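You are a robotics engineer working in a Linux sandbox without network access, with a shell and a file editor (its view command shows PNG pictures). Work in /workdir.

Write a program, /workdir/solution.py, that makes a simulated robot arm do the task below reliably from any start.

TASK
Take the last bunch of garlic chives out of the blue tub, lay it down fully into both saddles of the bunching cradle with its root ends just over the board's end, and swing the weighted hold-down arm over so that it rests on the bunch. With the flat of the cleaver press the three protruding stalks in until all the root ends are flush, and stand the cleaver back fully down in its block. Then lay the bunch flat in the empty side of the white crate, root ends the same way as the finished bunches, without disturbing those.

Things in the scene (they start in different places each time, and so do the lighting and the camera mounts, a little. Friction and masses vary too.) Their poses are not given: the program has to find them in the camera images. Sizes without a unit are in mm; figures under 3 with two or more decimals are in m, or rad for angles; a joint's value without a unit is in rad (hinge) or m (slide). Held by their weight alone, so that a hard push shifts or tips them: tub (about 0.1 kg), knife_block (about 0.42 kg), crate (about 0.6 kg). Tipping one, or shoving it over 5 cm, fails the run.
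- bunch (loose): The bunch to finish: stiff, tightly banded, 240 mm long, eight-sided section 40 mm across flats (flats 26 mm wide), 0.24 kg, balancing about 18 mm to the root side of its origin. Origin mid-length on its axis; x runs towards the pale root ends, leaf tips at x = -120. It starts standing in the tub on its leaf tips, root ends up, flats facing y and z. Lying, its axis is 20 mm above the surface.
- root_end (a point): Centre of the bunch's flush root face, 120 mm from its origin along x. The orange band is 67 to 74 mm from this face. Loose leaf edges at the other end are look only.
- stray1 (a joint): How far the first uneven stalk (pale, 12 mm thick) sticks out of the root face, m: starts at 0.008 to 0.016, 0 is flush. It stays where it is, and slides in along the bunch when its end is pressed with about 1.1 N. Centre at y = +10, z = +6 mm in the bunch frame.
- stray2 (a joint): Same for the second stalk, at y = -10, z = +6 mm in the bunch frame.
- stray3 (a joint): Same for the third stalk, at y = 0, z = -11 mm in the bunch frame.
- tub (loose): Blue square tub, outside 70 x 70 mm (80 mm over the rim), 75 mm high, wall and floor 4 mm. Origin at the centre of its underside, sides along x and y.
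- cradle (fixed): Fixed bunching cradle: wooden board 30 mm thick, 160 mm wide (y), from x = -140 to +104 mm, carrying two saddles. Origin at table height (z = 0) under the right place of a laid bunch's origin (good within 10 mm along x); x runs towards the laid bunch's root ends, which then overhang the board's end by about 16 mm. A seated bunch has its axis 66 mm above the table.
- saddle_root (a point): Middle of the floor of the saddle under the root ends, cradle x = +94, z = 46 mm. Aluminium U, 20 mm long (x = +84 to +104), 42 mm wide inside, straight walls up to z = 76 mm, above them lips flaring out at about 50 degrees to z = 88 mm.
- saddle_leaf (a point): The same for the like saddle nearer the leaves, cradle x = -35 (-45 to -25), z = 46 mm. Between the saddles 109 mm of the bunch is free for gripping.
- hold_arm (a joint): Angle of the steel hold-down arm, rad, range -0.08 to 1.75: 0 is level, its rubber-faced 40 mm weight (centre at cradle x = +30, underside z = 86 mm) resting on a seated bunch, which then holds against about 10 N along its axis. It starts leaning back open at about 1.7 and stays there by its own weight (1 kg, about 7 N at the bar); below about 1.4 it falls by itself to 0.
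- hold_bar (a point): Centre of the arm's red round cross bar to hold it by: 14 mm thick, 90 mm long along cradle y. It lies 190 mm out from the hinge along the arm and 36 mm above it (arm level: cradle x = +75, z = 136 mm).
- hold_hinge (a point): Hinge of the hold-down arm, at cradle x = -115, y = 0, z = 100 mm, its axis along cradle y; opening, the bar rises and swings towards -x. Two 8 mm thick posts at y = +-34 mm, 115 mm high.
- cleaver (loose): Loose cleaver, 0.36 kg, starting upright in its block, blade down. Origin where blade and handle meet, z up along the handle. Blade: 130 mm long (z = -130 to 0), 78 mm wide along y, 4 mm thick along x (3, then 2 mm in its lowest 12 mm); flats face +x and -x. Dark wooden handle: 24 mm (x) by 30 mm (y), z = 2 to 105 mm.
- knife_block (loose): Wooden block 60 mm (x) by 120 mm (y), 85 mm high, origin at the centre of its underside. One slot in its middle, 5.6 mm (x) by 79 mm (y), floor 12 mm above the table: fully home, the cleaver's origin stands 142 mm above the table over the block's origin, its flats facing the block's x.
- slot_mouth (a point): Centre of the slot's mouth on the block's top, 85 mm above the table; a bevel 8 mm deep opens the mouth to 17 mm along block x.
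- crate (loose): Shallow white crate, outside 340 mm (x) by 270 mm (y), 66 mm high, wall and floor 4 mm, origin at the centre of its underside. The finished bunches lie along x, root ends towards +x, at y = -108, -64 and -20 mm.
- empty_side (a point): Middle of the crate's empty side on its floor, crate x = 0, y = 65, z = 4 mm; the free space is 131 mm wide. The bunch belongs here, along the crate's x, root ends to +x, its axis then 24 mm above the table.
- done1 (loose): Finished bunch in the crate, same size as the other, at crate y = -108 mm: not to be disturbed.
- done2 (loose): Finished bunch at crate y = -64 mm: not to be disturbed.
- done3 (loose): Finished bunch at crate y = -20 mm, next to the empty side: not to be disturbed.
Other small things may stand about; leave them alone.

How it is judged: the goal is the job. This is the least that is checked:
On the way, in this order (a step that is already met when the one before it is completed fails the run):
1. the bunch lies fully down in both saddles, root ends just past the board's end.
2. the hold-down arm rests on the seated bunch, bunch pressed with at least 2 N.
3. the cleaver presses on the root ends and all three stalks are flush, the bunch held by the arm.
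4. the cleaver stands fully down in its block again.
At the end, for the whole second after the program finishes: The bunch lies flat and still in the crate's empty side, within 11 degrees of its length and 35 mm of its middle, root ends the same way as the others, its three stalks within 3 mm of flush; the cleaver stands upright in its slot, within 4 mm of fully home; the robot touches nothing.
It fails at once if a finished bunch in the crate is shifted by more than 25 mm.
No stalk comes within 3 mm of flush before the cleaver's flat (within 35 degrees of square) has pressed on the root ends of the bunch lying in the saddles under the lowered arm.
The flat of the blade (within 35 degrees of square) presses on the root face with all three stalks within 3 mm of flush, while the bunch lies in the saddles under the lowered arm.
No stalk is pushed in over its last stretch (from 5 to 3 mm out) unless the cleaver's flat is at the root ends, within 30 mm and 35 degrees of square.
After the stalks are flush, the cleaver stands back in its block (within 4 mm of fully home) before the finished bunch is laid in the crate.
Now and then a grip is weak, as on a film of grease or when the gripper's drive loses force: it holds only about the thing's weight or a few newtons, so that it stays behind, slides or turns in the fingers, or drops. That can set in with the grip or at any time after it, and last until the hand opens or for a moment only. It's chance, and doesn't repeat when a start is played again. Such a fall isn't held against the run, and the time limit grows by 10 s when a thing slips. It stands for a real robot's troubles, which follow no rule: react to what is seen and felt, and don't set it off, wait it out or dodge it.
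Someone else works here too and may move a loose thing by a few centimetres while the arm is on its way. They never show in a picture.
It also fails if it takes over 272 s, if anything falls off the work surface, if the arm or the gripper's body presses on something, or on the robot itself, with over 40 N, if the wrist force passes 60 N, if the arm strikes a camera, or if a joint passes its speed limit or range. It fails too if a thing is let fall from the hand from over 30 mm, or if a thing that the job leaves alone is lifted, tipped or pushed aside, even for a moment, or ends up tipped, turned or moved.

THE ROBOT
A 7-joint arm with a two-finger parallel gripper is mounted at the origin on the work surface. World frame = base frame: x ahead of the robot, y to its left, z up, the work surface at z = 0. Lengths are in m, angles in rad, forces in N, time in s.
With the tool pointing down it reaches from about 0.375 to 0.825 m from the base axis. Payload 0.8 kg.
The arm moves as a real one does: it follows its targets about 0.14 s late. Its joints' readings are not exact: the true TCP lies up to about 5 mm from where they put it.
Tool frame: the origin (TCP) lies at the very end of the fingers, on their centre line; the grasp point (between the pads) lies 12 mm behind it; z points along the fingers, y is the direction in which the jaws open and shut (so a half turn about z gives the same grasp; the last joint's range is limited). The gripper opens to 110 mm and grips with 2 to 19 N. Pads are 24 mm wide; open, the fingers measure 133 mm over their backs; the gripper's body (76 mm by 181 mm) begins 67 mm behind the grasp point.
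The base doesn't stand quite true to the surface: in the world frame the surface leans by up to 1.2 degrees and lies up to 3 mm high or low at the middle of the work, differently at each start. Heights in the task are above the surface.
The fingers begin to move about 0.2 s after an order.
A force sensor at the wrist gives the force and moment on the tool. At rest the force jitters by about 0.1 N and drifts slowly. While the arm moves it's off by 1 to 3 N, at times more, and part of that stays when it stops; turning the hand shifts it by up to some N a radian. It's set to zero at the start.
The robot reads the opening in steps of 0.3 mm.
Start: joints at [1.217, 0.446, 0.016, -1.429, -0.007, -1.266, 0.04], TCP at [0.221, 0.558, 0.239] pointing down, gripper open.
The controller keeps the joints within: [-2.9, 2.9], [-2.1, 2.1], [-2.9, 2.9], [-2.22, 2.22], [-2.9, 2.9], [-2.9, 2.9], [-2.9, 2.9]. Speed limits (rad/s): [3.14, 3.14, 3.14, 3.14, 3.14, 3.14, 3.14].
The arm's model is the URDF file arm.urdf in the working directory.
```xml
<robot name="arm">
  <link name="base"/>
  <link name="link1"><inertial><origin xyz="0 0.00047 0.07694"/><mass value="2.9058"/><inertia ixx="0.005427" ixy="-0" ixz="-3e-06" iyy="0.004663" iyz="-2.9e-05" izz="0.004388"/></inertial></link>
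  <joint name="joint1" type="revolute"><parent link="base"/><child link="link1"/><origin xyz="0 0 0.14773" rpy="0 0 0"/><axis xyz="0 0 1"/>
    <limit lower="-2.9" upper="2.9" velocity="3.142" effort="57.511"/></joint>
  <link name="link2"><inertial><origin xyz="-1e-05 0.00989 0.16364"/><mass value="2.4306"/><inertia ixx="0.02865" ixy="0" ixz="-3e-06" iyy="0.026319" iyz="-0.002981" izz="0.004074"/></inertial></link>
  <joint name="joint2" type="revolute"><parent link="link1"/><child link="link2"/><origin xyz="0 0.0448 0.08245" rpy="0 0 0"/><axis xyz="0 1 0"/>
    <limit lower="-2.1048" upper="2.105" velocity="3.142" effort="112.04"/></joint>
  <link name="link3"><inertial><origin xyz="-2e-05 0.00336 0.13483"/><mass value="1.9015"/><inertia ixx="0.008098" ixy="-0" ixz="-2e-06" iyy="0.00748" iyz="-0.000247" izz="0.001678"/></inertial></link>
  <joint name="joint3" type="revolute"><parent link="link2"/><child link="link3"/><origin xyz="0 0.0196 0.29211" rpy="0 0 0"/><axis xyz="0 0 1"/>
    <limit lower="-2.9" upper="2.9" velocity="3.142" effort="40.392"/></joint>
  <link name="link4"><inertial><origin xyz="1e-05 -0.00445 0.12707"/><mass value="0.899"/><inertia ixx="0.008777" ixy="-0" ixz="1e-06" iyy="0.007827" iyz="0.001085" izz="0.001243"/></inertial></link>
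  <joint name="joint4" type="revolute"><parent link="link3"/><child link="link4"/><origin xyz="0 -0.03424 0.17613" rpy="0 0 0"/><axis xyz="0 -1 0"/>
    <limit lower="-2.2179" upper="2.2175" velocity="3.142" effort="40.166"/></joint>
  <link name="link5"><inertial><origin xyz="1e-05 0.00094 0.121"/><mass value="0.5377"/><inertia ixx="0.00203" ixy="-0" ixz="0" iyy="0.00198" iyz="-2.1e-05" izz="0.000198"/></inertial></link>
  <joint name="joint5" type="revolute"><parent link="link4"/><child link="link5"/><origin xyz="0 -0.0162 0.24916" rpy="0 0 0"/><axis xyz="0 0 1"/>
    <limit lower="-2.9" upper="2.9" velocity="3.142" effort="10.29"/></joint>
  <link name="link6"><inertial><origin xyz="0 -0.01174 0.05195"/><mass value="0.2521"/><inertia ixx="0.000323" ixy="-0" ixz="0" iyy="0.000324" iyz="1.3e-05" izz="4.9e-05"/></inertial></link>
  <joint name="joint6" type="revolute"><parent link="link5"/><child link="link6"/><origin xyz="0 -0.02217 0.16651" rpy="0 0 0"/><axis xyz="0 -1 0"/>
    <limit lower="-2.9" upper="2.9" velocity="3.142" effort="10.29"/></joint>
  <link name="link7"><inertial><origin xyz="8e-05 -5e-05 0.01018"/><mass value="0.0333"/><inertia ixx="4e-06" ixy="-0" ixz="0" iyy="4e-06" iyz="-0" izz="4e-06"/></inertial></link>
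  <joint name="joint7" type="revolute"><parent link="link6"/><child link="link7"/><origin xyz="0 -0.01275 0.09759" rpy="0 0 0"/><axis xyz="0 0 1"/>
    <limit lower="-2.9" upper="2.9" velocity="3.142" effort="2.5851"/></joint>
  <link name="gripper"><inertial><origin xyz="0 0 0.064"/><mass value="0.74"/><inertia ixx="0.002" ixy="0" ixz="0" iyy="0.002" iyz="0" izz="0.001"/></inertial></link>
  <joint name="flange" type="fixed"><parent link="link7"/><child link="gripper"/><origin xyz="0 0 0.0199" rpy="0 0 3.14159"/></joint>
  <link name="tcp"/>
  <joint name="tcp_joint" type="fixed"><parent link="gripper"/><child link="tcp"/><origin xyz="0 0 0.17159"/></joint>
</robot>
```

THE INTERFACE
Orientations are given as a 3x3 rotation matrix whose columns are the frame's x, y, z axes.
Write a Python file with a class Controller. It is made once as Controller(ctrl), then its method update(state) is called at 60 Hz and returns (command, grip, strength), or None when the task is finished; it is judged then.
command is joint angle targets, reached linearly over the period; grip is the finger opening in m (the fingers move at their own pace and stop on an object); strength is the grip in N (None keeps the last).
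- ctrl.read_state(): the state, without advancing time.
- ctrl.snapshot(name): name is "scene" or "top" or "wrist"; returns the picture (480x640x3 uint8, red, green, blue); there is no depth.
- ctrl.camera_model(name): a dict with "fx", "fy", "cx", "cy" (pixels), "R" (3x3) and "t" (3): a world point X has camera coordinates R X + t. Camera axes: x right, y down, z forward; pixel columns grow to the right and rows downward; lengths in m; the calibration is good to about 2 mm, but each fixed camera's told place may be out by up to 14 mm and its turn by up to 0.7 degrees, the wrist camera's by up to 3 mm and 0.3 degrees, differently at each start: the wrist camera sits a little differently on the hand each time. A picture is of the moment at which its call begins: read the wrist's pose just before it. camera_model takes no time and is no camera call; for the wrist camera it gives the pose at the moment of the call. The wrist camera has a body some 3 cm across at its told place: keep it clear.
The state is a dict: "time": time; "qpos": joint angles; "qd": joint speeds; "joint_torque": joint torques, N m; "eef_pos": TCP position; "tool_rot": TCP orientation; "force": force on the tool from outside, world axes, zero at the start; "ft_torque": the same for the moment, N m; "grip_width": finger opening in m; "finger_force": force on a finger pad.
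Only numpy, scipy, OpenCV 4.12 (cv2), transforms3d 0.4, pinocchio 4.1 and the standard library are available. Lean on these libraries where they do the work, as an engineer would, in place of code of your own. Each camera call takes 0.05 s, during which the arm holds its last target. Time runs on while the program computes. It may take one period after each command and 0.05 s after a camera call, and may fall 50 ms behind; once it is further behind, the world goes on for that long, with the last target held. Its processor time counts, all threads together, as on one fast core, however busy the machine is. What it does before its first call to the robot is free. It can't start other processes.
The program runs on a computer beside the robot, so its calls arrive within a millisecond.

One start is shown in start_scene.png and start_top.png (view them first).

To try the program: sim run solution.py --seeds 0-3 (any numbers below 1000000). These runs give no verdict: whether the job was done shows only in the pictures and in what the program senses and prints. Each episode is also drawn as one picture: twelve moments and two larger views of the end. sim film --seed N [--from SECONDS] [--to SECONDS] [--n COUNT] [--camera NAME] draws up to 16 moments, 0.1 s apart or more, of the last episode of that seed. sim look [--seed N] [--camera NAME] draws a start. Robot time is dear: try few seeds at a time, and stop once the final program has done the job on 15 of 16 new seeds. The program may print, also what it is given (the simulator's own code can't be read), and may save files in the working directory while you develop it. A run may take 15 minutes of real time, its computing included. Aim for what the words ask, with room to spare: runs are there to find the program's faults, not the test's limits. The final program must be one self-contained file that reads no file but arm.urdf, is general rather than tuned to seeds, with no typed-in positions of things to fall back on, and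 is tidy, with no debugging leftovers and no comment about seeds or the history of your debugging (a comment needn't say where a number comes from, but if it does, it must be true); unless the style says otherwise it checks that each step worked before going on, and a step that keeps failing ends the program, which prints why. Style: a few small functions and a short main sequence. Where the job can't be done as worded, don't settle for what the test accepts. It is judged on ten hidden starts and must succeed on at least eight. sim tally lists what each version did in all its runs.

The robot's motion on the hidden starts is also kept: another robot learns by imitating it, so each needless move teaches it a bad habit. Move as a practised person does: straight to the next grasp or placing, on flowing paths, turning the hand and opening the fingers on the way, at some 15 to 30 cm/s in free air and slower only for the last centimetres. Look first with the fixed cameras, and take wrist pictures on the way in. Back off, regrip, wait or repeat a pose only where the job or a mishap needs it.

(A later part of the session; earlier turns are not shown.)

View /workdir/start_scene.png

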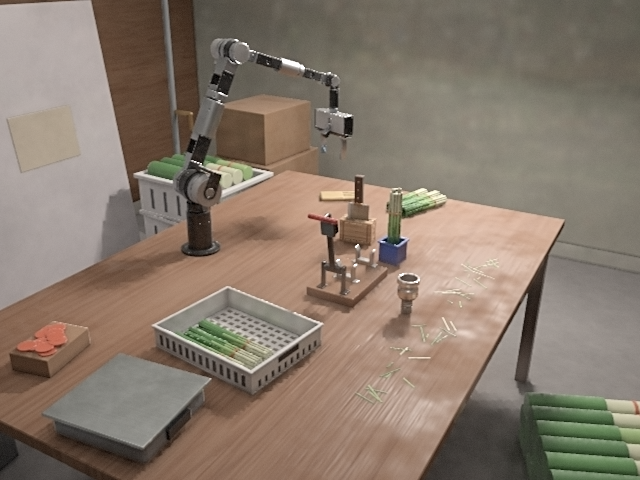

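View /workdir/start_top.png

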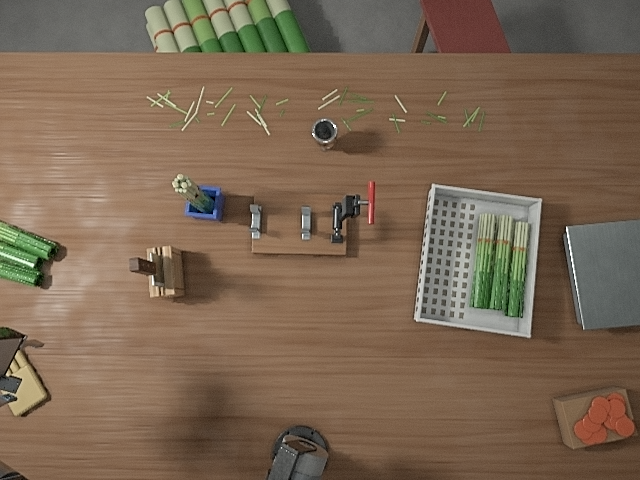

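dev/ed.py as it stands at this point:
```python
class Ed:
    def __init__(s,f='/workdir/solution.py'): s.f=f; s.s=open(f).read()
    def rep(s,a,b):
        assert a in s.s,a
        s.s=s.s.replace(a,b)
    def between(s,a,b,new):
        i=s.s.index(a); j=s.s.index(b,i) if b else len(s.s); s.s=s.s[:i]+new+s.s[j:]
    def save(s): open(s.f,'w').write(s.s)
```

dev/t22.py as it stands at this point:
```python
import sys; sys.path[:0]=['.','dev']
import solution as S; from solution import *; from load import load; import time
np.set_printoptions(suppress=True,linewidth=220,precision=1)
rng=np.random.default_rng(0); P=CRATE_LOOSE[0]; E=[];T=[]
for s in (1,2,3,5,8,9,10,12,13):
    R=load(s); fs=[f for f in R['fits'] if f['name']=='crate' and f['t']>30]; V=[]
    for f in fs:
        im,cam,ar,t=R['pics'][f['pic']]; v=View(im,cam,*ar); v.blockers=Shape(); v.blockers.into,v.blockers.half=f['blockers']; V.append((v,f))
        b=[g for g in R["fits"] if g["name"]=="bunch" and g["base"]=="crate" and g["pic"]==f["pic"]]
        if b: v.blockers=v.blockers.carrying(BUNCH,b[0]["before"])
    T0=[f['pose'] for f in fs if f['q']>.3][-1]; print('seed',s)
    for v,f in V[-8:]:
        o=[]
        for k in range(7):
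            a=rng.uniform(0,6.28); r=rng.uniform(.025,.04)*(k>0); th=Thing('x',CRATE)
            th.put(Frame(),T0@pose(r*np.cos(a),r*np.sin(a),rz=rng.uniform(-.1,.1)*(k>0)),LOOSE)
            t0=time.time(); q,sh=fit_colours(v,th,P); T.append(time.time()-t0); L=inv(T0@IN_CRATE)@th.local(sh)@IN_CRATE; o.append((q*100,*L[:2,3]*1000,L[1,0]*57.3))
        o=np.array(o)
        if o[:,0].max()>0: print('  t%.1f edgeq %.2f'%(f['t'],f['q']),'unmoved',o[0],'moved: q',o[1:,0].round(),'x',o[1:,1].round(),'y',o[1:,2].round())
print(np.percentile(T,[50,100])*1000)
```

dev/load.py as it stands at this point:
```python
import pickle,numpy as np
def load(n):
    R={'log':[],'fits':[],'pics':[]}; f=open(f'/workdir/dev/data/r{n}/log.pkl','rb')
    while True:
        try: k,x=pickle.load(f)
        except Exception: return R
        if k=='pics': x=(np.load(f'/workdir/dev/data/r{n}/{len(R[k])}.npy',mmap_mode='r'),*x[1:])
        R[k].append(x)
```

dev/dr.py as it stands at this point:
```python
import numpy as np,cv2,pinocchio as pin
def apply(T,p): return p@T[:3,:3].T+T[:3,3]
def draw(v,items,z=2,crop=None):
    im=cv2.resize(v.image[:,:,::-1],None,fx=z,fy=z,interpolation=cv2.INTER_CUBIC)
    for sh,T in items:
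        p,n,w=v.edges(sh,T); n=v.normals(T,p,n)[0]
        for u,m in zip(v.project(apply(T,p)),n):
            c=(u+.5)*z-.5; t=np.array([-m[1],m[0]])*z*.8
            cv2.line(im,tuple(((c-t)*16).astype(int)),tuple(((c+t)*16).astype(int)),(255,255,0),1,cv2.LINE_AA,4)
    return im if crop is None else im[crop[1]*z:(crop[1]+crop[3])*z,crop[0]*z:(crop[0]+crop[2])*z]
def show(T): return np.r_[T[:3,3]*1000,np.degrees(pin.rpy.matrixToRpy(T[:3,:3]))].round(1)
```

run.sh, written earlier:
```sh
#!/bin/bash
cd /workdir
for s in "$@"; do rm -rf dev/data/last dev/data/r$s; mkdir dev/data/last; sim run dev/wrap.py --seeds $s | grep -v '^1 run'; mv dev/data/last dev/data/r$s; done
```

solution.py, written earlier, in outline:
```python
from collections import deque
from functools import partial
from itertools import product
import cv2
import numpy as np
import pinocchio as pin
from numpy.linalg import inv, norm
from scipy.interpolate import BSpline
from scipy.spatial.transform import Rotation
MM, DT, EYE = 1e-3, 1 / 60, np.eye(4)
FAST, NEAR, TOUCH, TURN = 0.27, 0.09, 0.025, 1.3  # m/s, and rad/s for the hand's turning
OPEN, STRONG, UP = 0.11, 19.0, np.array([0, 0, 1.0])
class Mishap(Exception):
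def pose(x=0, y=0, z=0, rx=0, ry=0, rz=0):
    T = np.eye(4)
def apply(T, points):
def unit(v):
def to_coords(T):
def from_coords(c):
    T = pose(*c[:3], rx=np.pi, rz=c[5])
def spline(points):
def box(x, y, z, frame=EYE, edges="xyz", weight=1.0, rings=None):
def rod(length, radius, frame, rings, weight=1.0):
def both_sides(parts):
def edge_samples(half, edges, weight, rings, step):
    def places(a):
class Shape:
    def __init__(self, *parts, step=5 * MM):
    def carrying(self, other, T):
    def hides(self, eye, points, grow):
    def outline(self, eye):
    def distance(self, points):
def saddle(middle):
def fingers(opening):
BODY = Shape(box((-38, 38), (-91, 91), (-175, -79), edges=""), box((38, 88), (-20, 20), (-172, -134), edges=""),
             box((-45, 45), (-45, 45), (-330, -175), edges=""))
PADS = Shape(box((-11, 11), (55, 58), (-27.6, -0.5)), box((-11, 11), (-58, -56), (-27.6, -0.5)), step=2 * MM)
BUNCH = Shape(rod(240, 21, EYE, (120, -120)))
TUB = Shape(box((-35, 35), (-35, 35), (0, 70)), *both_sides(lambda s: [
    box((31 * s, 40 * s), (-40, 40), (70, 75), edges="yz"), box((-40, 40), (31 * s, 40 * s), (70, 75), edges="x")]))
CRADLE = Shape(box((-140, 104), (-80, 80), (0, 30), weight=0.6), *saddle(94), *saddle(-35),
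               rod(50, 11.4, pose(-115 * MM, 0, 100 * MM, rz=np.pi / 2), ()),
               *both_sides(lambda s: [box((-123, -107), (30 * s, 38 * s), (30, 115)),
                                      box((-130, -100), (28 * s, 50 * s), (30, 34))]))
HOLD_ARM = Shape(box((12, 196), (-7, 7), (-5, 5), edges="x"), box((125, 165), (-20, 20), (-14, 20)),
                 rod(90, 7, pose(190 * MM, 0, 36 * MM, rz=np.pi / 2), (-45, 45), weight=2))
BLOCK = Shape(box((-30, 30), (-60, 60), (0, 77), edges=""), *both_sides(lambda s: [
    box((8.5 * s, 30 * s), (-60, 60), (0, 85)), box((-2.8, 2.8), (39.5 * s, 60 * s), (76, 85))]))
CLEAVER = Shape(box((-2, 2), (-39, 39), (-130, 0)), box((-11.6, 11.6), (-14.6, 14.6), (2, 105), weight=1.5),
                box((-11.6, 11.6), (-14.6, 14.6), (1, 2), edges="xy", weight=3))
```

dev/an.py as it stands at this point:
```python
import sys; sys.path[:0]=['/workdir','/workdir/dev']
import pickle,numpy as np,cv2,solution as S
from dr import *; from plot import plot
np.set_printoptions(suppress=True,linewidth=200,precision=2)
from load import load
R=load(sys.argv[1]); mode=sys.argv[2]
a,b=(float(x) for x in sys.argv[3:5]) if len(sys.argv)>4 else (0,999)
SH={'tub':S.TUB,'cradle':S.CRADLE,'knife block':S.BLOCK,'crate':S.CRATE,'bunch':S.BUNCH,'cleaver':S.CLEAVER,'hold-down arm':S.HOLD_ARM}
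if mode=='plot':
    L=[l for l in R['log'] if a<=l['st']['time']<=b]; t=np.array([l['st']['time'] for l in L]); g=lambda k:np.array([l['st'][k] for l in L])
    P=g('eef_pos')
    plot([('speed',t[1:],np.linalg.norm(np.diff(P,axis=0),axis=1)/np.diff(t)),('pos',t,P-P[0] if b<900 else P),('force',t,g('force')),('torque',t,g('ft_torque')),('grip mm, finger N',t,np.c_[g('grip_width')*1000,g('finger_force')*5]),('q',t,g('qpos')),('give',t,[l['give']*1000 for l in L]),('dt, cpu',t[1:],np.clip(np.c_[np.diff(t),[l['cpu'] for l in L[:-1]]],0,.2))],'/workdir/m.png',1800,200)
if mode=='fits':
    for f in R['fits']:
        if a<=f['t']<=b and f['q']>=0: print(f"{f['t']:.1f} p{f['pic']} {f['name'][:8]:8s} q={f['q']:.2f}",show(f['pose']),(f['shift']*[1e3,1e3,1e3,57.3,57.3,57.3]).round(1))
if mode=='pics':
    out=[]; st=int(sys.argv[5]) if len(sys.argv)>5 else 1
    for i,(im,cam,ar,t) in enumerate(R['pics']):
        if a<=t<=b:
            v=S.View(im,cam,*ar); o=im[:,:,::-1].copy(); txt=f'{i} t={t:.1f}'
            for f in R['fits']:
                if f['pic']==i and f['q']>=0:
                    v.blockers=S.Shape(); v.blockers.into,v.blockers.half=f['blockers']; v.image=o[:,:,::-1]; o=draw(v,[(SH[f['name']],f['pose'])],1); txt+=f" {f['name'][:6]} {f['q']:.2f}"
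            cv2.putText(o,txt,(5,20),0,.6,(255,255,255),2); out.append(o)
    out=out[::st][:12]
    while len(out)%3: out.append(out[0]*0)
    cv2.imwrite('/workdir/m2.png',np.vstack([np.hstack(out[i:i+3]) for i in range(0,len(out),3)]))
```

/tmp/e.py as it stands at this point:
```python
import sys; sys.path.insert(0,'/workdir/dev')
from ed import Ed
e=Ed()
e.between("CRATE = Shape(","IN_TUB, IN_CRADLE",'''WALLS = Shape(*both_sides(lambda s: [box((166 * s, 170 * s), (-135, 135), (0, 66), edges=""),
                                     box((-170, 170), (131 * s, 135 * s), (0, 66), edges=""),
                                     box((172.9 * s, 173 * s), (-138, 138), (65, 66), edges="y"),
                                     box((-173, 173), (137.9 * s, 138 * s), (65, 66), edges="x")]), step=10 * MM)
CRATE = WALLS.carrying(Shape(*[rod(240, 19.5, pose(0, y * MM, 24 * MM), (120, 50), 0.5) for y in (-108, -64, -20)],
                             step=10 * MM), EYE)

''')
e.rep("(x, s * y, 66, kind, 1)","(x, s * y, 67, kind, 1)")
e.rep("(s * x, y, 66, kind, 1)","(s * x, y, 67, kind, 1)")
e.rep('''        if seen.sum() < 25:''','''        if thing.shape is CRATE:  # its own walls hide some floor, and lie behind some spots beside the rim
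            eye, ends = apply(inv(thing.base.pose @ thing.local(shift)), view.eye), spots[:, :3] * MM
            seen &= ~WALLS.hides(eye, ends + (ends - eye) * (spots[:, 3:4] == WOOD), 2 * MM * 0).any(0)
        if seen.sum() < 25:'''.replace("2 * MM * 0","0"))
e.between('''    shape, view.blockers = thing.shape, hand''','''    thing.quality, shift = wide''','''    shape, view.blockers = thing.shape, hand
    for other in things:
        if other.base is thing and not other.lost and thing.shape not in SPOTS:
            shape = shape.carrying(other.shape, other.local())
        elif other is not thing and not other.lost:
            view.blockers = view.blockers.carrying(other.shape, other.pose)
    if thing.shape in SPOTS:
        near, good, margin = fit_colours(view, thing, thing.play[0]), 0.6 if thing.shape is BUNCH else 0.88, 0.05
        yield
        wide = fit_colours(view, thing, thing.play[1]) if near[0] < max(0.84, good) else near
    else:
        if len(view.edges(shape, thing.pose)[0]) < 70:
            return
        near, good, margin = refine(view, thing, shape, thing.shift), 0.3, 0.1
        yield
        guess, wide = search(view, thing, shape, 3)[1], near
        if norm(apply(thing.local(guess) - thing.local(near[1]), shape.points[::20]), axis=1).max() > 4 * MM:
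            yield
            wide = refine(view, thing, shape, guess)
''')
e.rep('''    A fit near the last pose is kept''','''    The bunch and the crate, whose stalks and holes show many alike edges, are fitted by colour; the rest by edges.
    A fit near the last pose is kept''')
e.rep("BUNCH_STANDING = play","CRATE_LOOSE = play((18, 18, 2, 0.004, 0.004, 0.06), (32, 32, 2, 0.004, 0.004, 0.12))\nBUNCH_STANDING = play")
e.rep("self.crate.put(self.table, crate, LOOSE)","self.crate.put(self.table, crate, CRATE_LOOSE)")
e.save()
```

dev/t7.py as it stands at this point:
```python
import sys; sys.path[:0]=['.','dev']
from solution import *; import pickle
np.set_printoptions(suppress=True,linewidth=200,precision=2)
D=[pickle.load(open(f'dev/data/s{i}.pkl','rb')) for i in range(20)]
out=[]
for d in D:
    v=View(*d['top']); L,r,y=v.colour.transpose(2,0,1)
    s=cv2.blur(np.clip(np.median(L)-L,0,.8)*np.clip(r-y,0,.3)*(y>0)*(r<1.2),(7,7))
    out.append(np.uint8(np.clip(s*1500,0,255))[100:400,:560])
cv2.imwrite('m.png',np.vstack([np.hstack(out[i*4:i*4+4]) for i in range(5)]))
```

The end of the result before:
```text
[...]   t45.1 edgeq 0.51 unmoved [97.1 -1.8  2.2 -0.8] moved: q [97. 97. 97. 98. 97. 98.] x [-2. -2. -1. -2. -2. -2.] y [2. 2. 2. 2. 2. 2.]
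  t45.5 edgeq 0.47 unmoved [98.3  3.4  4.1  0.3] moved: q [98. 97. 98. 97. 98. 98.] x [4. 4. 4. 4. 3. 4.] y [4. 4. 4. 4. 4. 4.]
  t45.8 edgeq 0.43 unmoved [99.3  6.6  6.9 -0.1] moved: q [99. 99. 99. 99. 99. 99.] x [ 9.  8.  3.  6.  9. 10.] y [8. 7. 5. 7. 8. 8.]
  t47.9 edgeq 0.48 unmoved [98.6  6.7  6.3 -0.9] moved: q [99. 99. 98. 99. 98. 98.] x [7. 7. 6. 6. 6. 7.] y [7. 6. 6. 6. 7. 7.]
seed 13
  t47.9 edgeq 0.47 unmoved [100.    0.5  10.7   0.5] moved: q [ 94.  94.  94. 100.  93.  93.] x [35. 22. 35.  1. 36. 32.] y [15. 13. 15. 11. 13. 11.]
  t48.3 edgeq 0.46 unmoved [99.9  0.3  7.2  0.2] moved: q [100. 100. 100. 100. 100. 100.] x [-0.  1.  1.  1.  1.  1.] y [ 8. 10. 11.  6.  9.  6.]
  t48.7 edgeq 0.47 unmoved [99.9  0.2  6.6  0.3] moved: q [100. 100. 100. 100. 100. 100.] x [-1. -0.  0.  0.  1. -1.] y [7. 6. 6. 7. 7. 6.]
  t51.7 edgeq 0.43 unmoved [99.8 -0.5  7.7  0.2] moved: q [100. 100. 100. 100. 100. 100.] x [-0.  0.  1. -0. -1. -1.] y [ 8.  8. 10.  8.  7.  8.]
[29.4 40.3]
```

```bash
cd /workdir && cat > /tmp/e.py <<'EOF'
import sys; sys.path.insert(0,'/workdir/dev')
from ed import Ed
e=Ed()
e.rep("        if seen.sum() < 25:","        if seen.sum() < (25 if thing.shape is BUNCH else 50):")
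e.save()
EOF
python3 /tmp/e.py; python3 dev/t22.py | cut -c1-52 | tr '\n' ' ' | sed 's/seed/\nseed/g; s/edgeq [-0-9.]* unmoved//g; s/  */ /g'; echo; dev/run.sh 1000 1002; python3 dev/an.py 1000 fits 37 50 | grep crate;  python3 dev/an.py 1002 fits | grep -B1 hold-
```

```text

seed 1 t39.7 [100. -2.6 0.6 0.2] t40.1 [100. 0.3 4.7 -0.6] t40.5 [98.3 -1.8 0.7 0.2] mov t40.9 [97.4 3.5 0.7 -0.1] mov t43.4 [100. 4.8 0.3 0.1] 
seed 2 t39.4 [99.3 2.9 2.9 -0.8] mov t39.8 [98.1 -4. 2.9 -0.2] mov t40.1 [98. -4. 5.4 -0.2] mov t40.5 [98. -0.3 4.1 -0.1] mov t41.0 [99.9 2. 0.6 -0.9] mov t43.5 [98.5 2.6 3.6 -1.6] mov 
seed 3 t38.5 [99.6 2.8 4.7 -0.1] mov t38.9 [97.1 -4.6 4.1 0.3] mov t39.3 [97.7 -3.5 2.7 -0.3] mov t39.7 [98.9 -2.5 2.3 0.4] mov t40.1 [100. 4.3 0.1 0.1] t42.4 [95.8 10.8 5.9 -3.4] mov 
seed 5 t44.6 [100. 3.4 5.1 -1.3] t45.0 [100. 6.3 -0.5 0.6] t47.4 [97.3 10.2 5.2 -3. ] mov 
seed 8 t44.3 [100. 11.6 29.1 -1.3] t44.7 [98.2 5.8 12.6 -0.9] mov t45.1 [97.3 8.5 9.4 -0.9] mov t45.5 [ 0. 9.8 12.4 -1.1] mov t47.6 [92.9 12.5 14.2 -1.3] mov 
seed 9 t46.3 [97. 5.3 -0.5 -0.4] mov t48.2 [97.5 -1.8 -0.1 0.2] mov t55.2 [95.7 12.3 2.4 -3.5] mov t55.6 [100. 10.4 -1. 0.6] t58.0 [100. 8. -0.1 0.1] 
seed 10 t41.9 [100. 3.8 2.6 0. ] t42.3 [99.8 9.3 0. 0.1] mov t45.2 [98.9 6.1 -1.4 1.1] mov 
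seed 12 t43.9 [ 0. -0. 0. 0.] moved: t44.3 [95.7 -2.4 5.5 0. ] mov t44.7 [98.3 0. 1. -1.1] mov t45.1 [97.1 -1.8 2.2 -0.8] mov t45.5 [98.3 3.4 4.1 0.3] mov t45.8 [99.3 6.6 6.9 -0.1] mov t47.9 [98.6 6.7 6.3 -0.9] mov 
seed 13 t47.9 [100. 0.5 10.7 0.5] t48.3 [99.9 0.3 7.2 0.2] mov t48.7 [99.9 0.2 6.6 0.3] mov t51.7 [99.8 -0.5 7.7 0.2] mov [29.8 41.8] 
seed 1000: ran (43.57 s, 0.75 s of it while the program computed)
  peaks (forces smoothed over 0.04 s; joint_speed as a share of its limit): {'wrist_N': 15.15, 'joint_speed': 0.61}
  printed:
    [42.3] Done.
seed 1000 drawn, picture: /workdir/pics/film_54_1000.png
seed 1002: ran (44.81 s, 0.74 s of it while the program computed)
  peaks (forces smoothed over 0.04 s; joint_speed as a share of its limit): {'wrist_N': 13.72, 'joint_speed': 0.58}
  printed:
    [43.5] Done.
seed 1002 drawn, picture: /workdir/pics/film_55_1002.png
37.3 p58 crate    q=0.00 [ 477.7 -437.4    0.1   -0.3    0.3    8.1] [0. 0. 0. 0. 0. 0.]
37.6 p59 crate    q=0.00 [ 477.7 -437.4    0.1   -0.3    0.3    8.1] [0. 0. 0. 0. 0. 0.]
38.0 p60 crate    q=0.00 [ 477.7 -437.4    0.1   -0.3    0.3    8.1] [0. 0. 0. 0. 0. 0.]
38.4 p61 crate    q=0.00 [ 477.7 -437.4    0.1   -0.3    0.3    8.1] [0. 0. 0. 0. 0. 0.]
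38.8 p62 crate    q=0.00 [ 477.7 -437.4    0.1   -0.3    0.3    8.1] [0. 0. 0. 0. 0. 0.]
39.1 p63 crate    q=1.00 [ 480.  -426.    -0.1   -0.3    0.3    8.4] [ 2.5 11.4 -0.1  0.   0.   0.3]
39.5 p64 crate    q=0.99 [ 483.7 -420.6    1.2   -0.3    0.3    5.4] [ 6.3 16.7  1.2 -0.   0.1 -2.6]
39.9 p65 crate    q=1.00 [ 484.7 -427.7   -0.2   -0.2    0.3    6.8] [ 7.1  9.6 -0.2  0.   0.  -1.2]
40.3 p66 crate    q=0.00 [ 484.7 -427.7   -0.2   -0.2    0.3    6.8] [ 7.1  9.6 -0.2  0.   0.  -1.2]
42.1 p67 crate    q=0.99 [ 483.1 -432.4    0.9   -0.2    0.3    8.8] [5.5 4.9 0.9 0.  0.  0.7]
11.8 p21 cradle   q=0.46 [579.5  -6.7  -1.2   0.5   0.3  88.7] [-11.8  12.3  -1.1  -0.2   0.5   0.3]
11.8 p21 hold-dow q=0.44 [ 577.8 -121.3   99.4  177.2  -80.   -88.5] [-0.  0. -0.  0.  0. -0.]
12.1 p22 cradle   q=0.47 [579.7  -6.7  -4.4   0.3   0.1  88.8] [-11.6  12.3  -4.3  -0.1   0.3   0.4]
12.1 p22 hold-dow q=0.40 [ 577.9 -121.5   95.8  178.3  -79.8  -89.5] [ 0. -0.  0.  0. -0. -0.]
15.6 p23 cradle   q=0.40 [581.   -6.   -2.1   0.4   0.7  88.8] [-10.4  13.   -2.   -0.7   0.4   0.4]
15.7 p23 hold-dow q=0.49 [ 579.8 -119.8   99.3    0.5    0.7   88.8] [ 0.  -0.   0.4  0.  -0.   0. ]
--
30.5 p47 cradle   q=0.33 [581.9  -6.2   0.1   0.5   0.4  88.5] [-9.4 12.8  0.2 -0.4  0.5  0. ]
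30.6 p47 hold-dow q=0.43 [ 580.1 -120.5  100.9    0.5    0.4   88.4] [ 0.  -0.   0.5  0.  -0.  -0. ]
30.8 p48 cradle   q=0.34 [583.1  -6.8  -1.4   0.2   0.2  88.3] [-8.2 12.2 -1.3 -0.2  0.2 -0.1]
30.8 p48 hold-dow q=0.47 [ 580.1 -121.4   98.9    0.2    0.4   88.3] [ 0.  -0.  -0.   0.   0.  -0.2]
31.2 p49 cradle   q=0.37 [582.5  -6.9  -0.7   0.4   0.3  88.6] [-8.8 12.1 -0.6 -0.2  0.4  0.2]
31.2 p49 hold-dow q=0.46 [ 580.5 -121.4   99.8    0.4    0.4   88.6] [ 0.  -0.1  0.1 -0.  -0.  -0.2]
31.5 p50 cradle   q=0.44 [581.9  -6.9  -5.1   0.2   0.5  88.9] [-9.5 12.1 -5.  -0.5  0.2  0.5]
31.6 p50 hold-dow q=0.53 [ 580.7 -121.2   95.8    0.2    0.8   89. ] [-0.1 -0.1  0.6 -0.   0.  -0.4]
35.0 p51 cradle   q=0.52 [579.6  -4.8  -4.1   0.4   0.4  88.8] [-11.7  14.2  -4.   -0.4   0.4   0.4]
35.1 p51 hold-dow q=0.52 [ 578.  -119.    96.8  177.9  -80.2  -89.1] [ 0.   0.   0.1 -0.  -0.  -0. ]
```

```bash
cd /workdir && cat > dev/t23.py <<'EOF'
import sys; sys.path[:0]=['.','dev']
import solution as S; from solution import *; from load import load
for s in (0,1,2,3,4,5,8,9,10,11,12,13,1000,1002):
    R=load(s); L=R['log']; rel=[b['st']['time'] for a,b in zip(L,L[1:]) if a['held']=='hold-down arm' and not b['held']]; o=[]
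    for t in rel:
        for f in R['fits']:
            if f['name']=='hold-down arm' and t<f['t']<t+.6:
                im,cam,ar,_=R['pics'][f['pic']]; v=View(im,cam,*ar); v.blockers=Shape(); v.blockers.into,v.blockers.half=f['blockers']
                o.append(f"n={len(v.edges(HOLD_ARM,f['before'])[0])} q={f['q']:.2f} a={f['shift'][5]:.3f}"); break
    print(s,o)
EOF
python3 dev/t23.py; sim film --seed 1001 --from 0 --to 4 --n 4 --camera top >/dev/null; sim look --seed 1001 --camera top
```

```text
0 ['n=93 q=0.54 a=0.001']
1 ['n=94 q=0.41 a=-0.000', 'n=148 q=0.55 a=0.000']
2 ['n=93 q=0.52 a=0.000', 'n=141 q=0.52 a=0.001']
3 ['n=101 q=0.54 a=0.001', 'n=148 q=0.55 a=0.001']
4 ['n=146 q=0.55 a=-0.009', 'n=97 q=0.50 a=0.000']
5 ['n=97 q=0.50 a=0.001', 'n=139 q=0.56 a=0.001']
8 ['n=94 q=0.54 a=0.000', 'n=148 q=0.56 a=0.000']
9 ['n=138 q=0.53 a=-0.000']
10 ['n=97 q=0.50 a=0.001', 'n=143 q=0.54 a=0.001']
11 ['n=97 q=0.48 a=0.000']
12 ['n=141 q=0.54 a=0.001']
13 ['n=100 q=0.56 a=-0.001', 'n=140 q=0.53 a=0.001']
1000 ['n=102 q=0.56 a=-0.001', 'n=148 q=0.55 a=0.001']
1002 ['n=94 q=0.49 a=0.000', 'n=139 q=0.52 a=-0.000']
picture: /workdir/pics/look_9.png
```

```bash
cd /workdir && echo '{"stop":0.5}' > dev/cfg.json && dev/run.sh 1001; echo '{}' > dev/cfg.json; cat > dev/t24.py <<'EOF'
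import sys; sys.path[:0]=['.','dev']
import solution as S; from solution import *; from load import load; from dr import show,draw
np.set_printoptions(suppress=True,linewidth=200,precision=2)
_f=S.find
def f(view,thing,base,planes,*a):
    r=_f(view,thing,base,planes,*a); print(thing.name,planes[0][:2,3],[(round(float(q),2),show(T)[[0,1,5]].round()) for q,T in r[:3]]); return r
S.find=f
im,cam,ar,t=load(sys.argv[1])['pics'][1]; v=View(np.array(im),cam); r=survey(v)
cv2.imwrite('m.png',draw(v,list(zip((TUB,CRADLE,BLOCK,CRATE),r)),3,(70,130,490,230)))
EOF
python3 dev/t24.py 1001
```

View /workdir/m.png

```text
seed 1001: ran (3.7 s, 2.28 s of it while the program computed)
  peaks (forces smoothed over 0.04 s; joint_speed as a share of its limit): {'wrist_N': 0.07, 'joint_speed': 0.0}
seed 1001 drawn, picture: /workdir/pics/film_56_1001.png
tub [0.42 0.36] [(0.52, array([419., 367.,  75.])), (0.51, array([418., 367., -15.])), (0.36, array([417., 353.,  57.]))]
cradle [ 0.62 -0.23] [(0.5, array([598., -42.,  95.])), (0.4, array([585., -44.,  99.])), (0.26, array([ 571., -404., -106.]))]
crate [ 0.43 -0.5 ] [(0.58, array([ 480., -447.,   -3.])), (0.3, array([ 478., -434.,  -10.])), (0.25, array([ 486., -525.,  -93.]))]
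knife block [0.29 0.59] [(0.24, array([293., 628., 164.])), (0.21, array([281., 629.,  16.])), (0.2, array([290., 627.,  66.]))]
knife block [ 0.31 -0.73] [(0.22, array([ 308., -782.,    9.])), (0.2, array([ 307., -762.,   -6.])), (0.18, array([ 330., -768.,  170.]))]
knife block [0.   0.56] [(0.1, array([-14., 587.,   7.])), (0.09, array([-18., 574., 158.])), (0.08, array([-32., 573.,  27.]))]
knife block [0.61 0.24] [(0.41, array([604., 243.,  99.])), (0.41, array([604., 243.,  99.])), (0.31, array([601., 237.,  63.]))]
knife block [ 0.07 -0.64] [(0.22, array([  91., -626.,  137.])), (0.21, array([  89., -626.,  145.])), (0.21, array([  98., -626.,  102.]))]
knife block [ 0.11 -0.66] [(0.24, array([ 108., -702.,   52.])), (0.22, array([ 108., -698.,   75.])), (0.22, array([ 153., -672.,   -3.]))]
knife block [ 0.12 -0.73] [(0.26, array([ 106., -700.,   59.])), (0.25, array([ 125., -751.,  137.])), (0.24, array([  94., -761.,   78.]))]
knife block [ 0.09 -0.71] [(0.26, array([ 106., -700.,   59.])), (0.24, array([  75., -700.,   71.])), (0.24, array([  77., -704.,  -19.]))]
```

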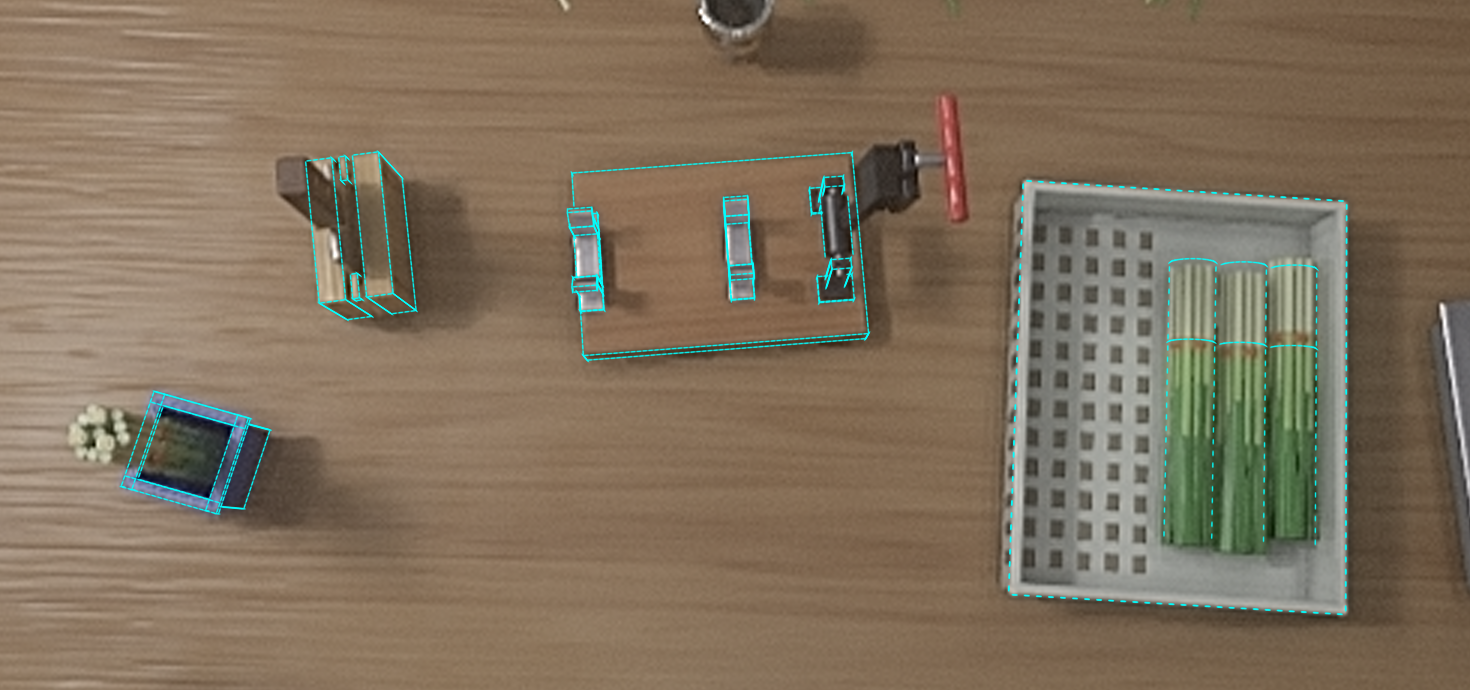

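```bash
cd /workdir && mkdir -p dev/looks && for s in $(seq 200 249); do f=$(sim look --seed $s --camera top | sed 's/picture: //'); mv $f dev/looks/$s.png; done; cat > dev/t25.py <<'EOF'
import sys; sys.path[:0]=['.','dev']
import solution as S; from solution import *; from dr import show,draw; import pickle,glob,time
np.set_printoptions(suppress=True,linewidth=200,precision=2)
C=[pickle.load(open(f'dev/data/s{i}.pkl','rb'))['top'][1] for i in range(20)]
cam=dict(C[0],R=Rotation.from_matrix([c['R'] for c in C]).mean().as_matrix()); cam['t']=-cam['R']@np.mean([-np.array(c['R']).T@c['t'] for c in C],0)
_f=S.find; LOG=[]
def f(view,thing,*a):
    r=_f(view,thing,*a); LOG.append((thing.name,r[0][0])); return r
S.find=f; out=[]
for p in sorted(glob.glob('dev/looks/*.png')):
    im=cv2.imread(p)[:,:,::-1].copy(); v=View(im,cam); LOG.clear()
    try: r=survey(v); out.append(draw(v,list(zip((TUB,CRADLE,BLOCK,CRATE),r)),1,(70,130,490,230)))
    except Mishap as e: print(e); out.append(im[130:360,70:560,::-1])
    print(p[-7:-4],im.shape[0],' '.join(f'{n[:3]}{q:.2f}' for n,q in LOG))
out=[cv2.resize(o,None,fx=.8,fy=.8) for o in out]
cv2.imwrite('m.png',np.vstack([np.hstack(out[i*5:i*5+5]) for i in range(10)]))
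EOF
python3 dev/t25.py
```

View /workdir/m.png

```text
200 480 tub0.53 cra0.49 cra0.62 kni0.56
201 480 tub0.48 cra0.50 cra0.61 kni0.56
202 480 tub0.54 cra0.51 cra0.56 kni0.58
203 480 tub0.51 cra0.47 cra0.58 kni0.53
204 480 tub0.52 cra0.50 cra0.57 kni0.54
205 480 tub0.52 cra0.51 cra0.54 kni0.57
206 480 tub0.47 cra0.48 cra0.56 kni0.41 kni0.29 kni0.16 kni0.28 kni0.29 kni0.31 kni0.19 kni0.23
207 480 tub0.45 cra0.47 cra0.55 kni0.48
208 480 tub0.56 cra0.42 cra0.25 cra0.26 cra0.23 cra0.23 cra0.22 cra0.23 cra0.27 cra0.54 kni0.54
209 480 tub0.50 cra0.49 cra0.55 kni0.56
210 480 tub0.48 cra0.47 cra0.52 kni0.54
211 480 tub0.57 cra0.53 cra0.53 kni0.50
212 480 tub0.56 cra0.49 cra0.60 kni0.49
213 480 tub0.51 cra0.44 cra0.21 cra0.21 cra0.22 cra0.22 cra0.22 cra0.21 cra0.23 cra0.60 kni0.49
214 480 tub0.49 cra0.48 cra0.53 kni0.23 kni0.44
215 480 tub0.51 cra0.53 cra0.59 kni0.47
216 480 tub0.57 cra0.50 cra0.61 kni0.19 kni0.47
217 480 tub0.50 cra0.52 cra0.52 kni0.49
218 480 tub0.50 cra0.51 cra0.59 kni0.56
219 480 tub0.44 cra0.45 cra0.54 kni0.44
220 480 tub0.49 cra0.48 cra0.54 kni0.48
221 480 tub0.52 cra0.47 cra0.63 kni0.48
222 480 tub0.43 cra0.49 cra0.51 kni0.50
223 480 tub0.55 cra0.52 cra0.59 kni0.26 kni0.47
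224 480 tub0.45 cra0.47 cra0.56 kni0.51
225 480 tub0.57 cra0.46 cra0.62 kni0.50
226 480 tub0.55 cra0.50 cra0.55 kni0.50
227 480 tub0.49 cra0.48 cra0.53 kni0.29 kni0.48
228 480 tub0.49 cra0.44 cra0.24 cra0.22 cra0.23 cra0.56 kni0.41 kni0.09 kni0.32 kni0.29 kni0.30 kni0.31 kni0.22 kni0.28
229 480 tub0.50 cra0.50 cra0.56 kni0.51
230 480 tub0.57 cra0.52 cra0.63 kni0.46
231 480 tub0.43 cra0.47 cra0.59 kni0.50
232 480 tub0.49 cra0.50 cra0.56 kni0.54
233 480 tub0.57 cra0.47 cra0.62 kni0.52
234 480 tub0.57 cra0.50 cra0.54 kni0.55
235 480 tub0.47 cra0.49 cra0.58 kni0.41 kni0.15 kni0.27 kni0.31 kni0.34 kni0.26 kni0.34 kni0.28
236 480 tub0.59 cra0.55 cra0.56 kni0.55
237 480 tub0.50 cra0.52 cra0.60 kni0.51
238 480 tub0.50 cra0.48 cra0.57 kni0.56
239 480 tub0.50 cra0.51 cra0.59 kni0.55
240 480 tub0.50 cra0.51 cra0.65 kni0.56
241 480 tub0.56 cra0.52 cra0.60 kni0.52
242 480 tub0.53 cra0.52 cra0.55 kni0.56
243 480 tub0.49 cra0.50 cra0.59 kni0.51
244 480 tub0.53 cra0.47 cra0.55 kni0.43 kni0.34 kni0.31 kni0.29 kni0.16 kni0.22 kni0.37 kni0.26
245 480 tub0.51 cra0.47 cra0.48 kni0.24 kni0.47
246 480 tub0.58 cra0.52 cra0.56 kni0.51
247 480 tub0.59 cra0.51 cra0.54 kni0.44 kni0.27 kni0.38 kni0.37 kni0.28 kni0.29 kni0.29 kni0.13
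248 480 tub0.51 cra0.48 cra0.57 kni0.45
249 480 tub0.54 cra0.49 cra0.56 kni0.42 kni0.28 kni0.34 kni0.33 kni0.29 kni0.24 kni0.29 kni0.28
```

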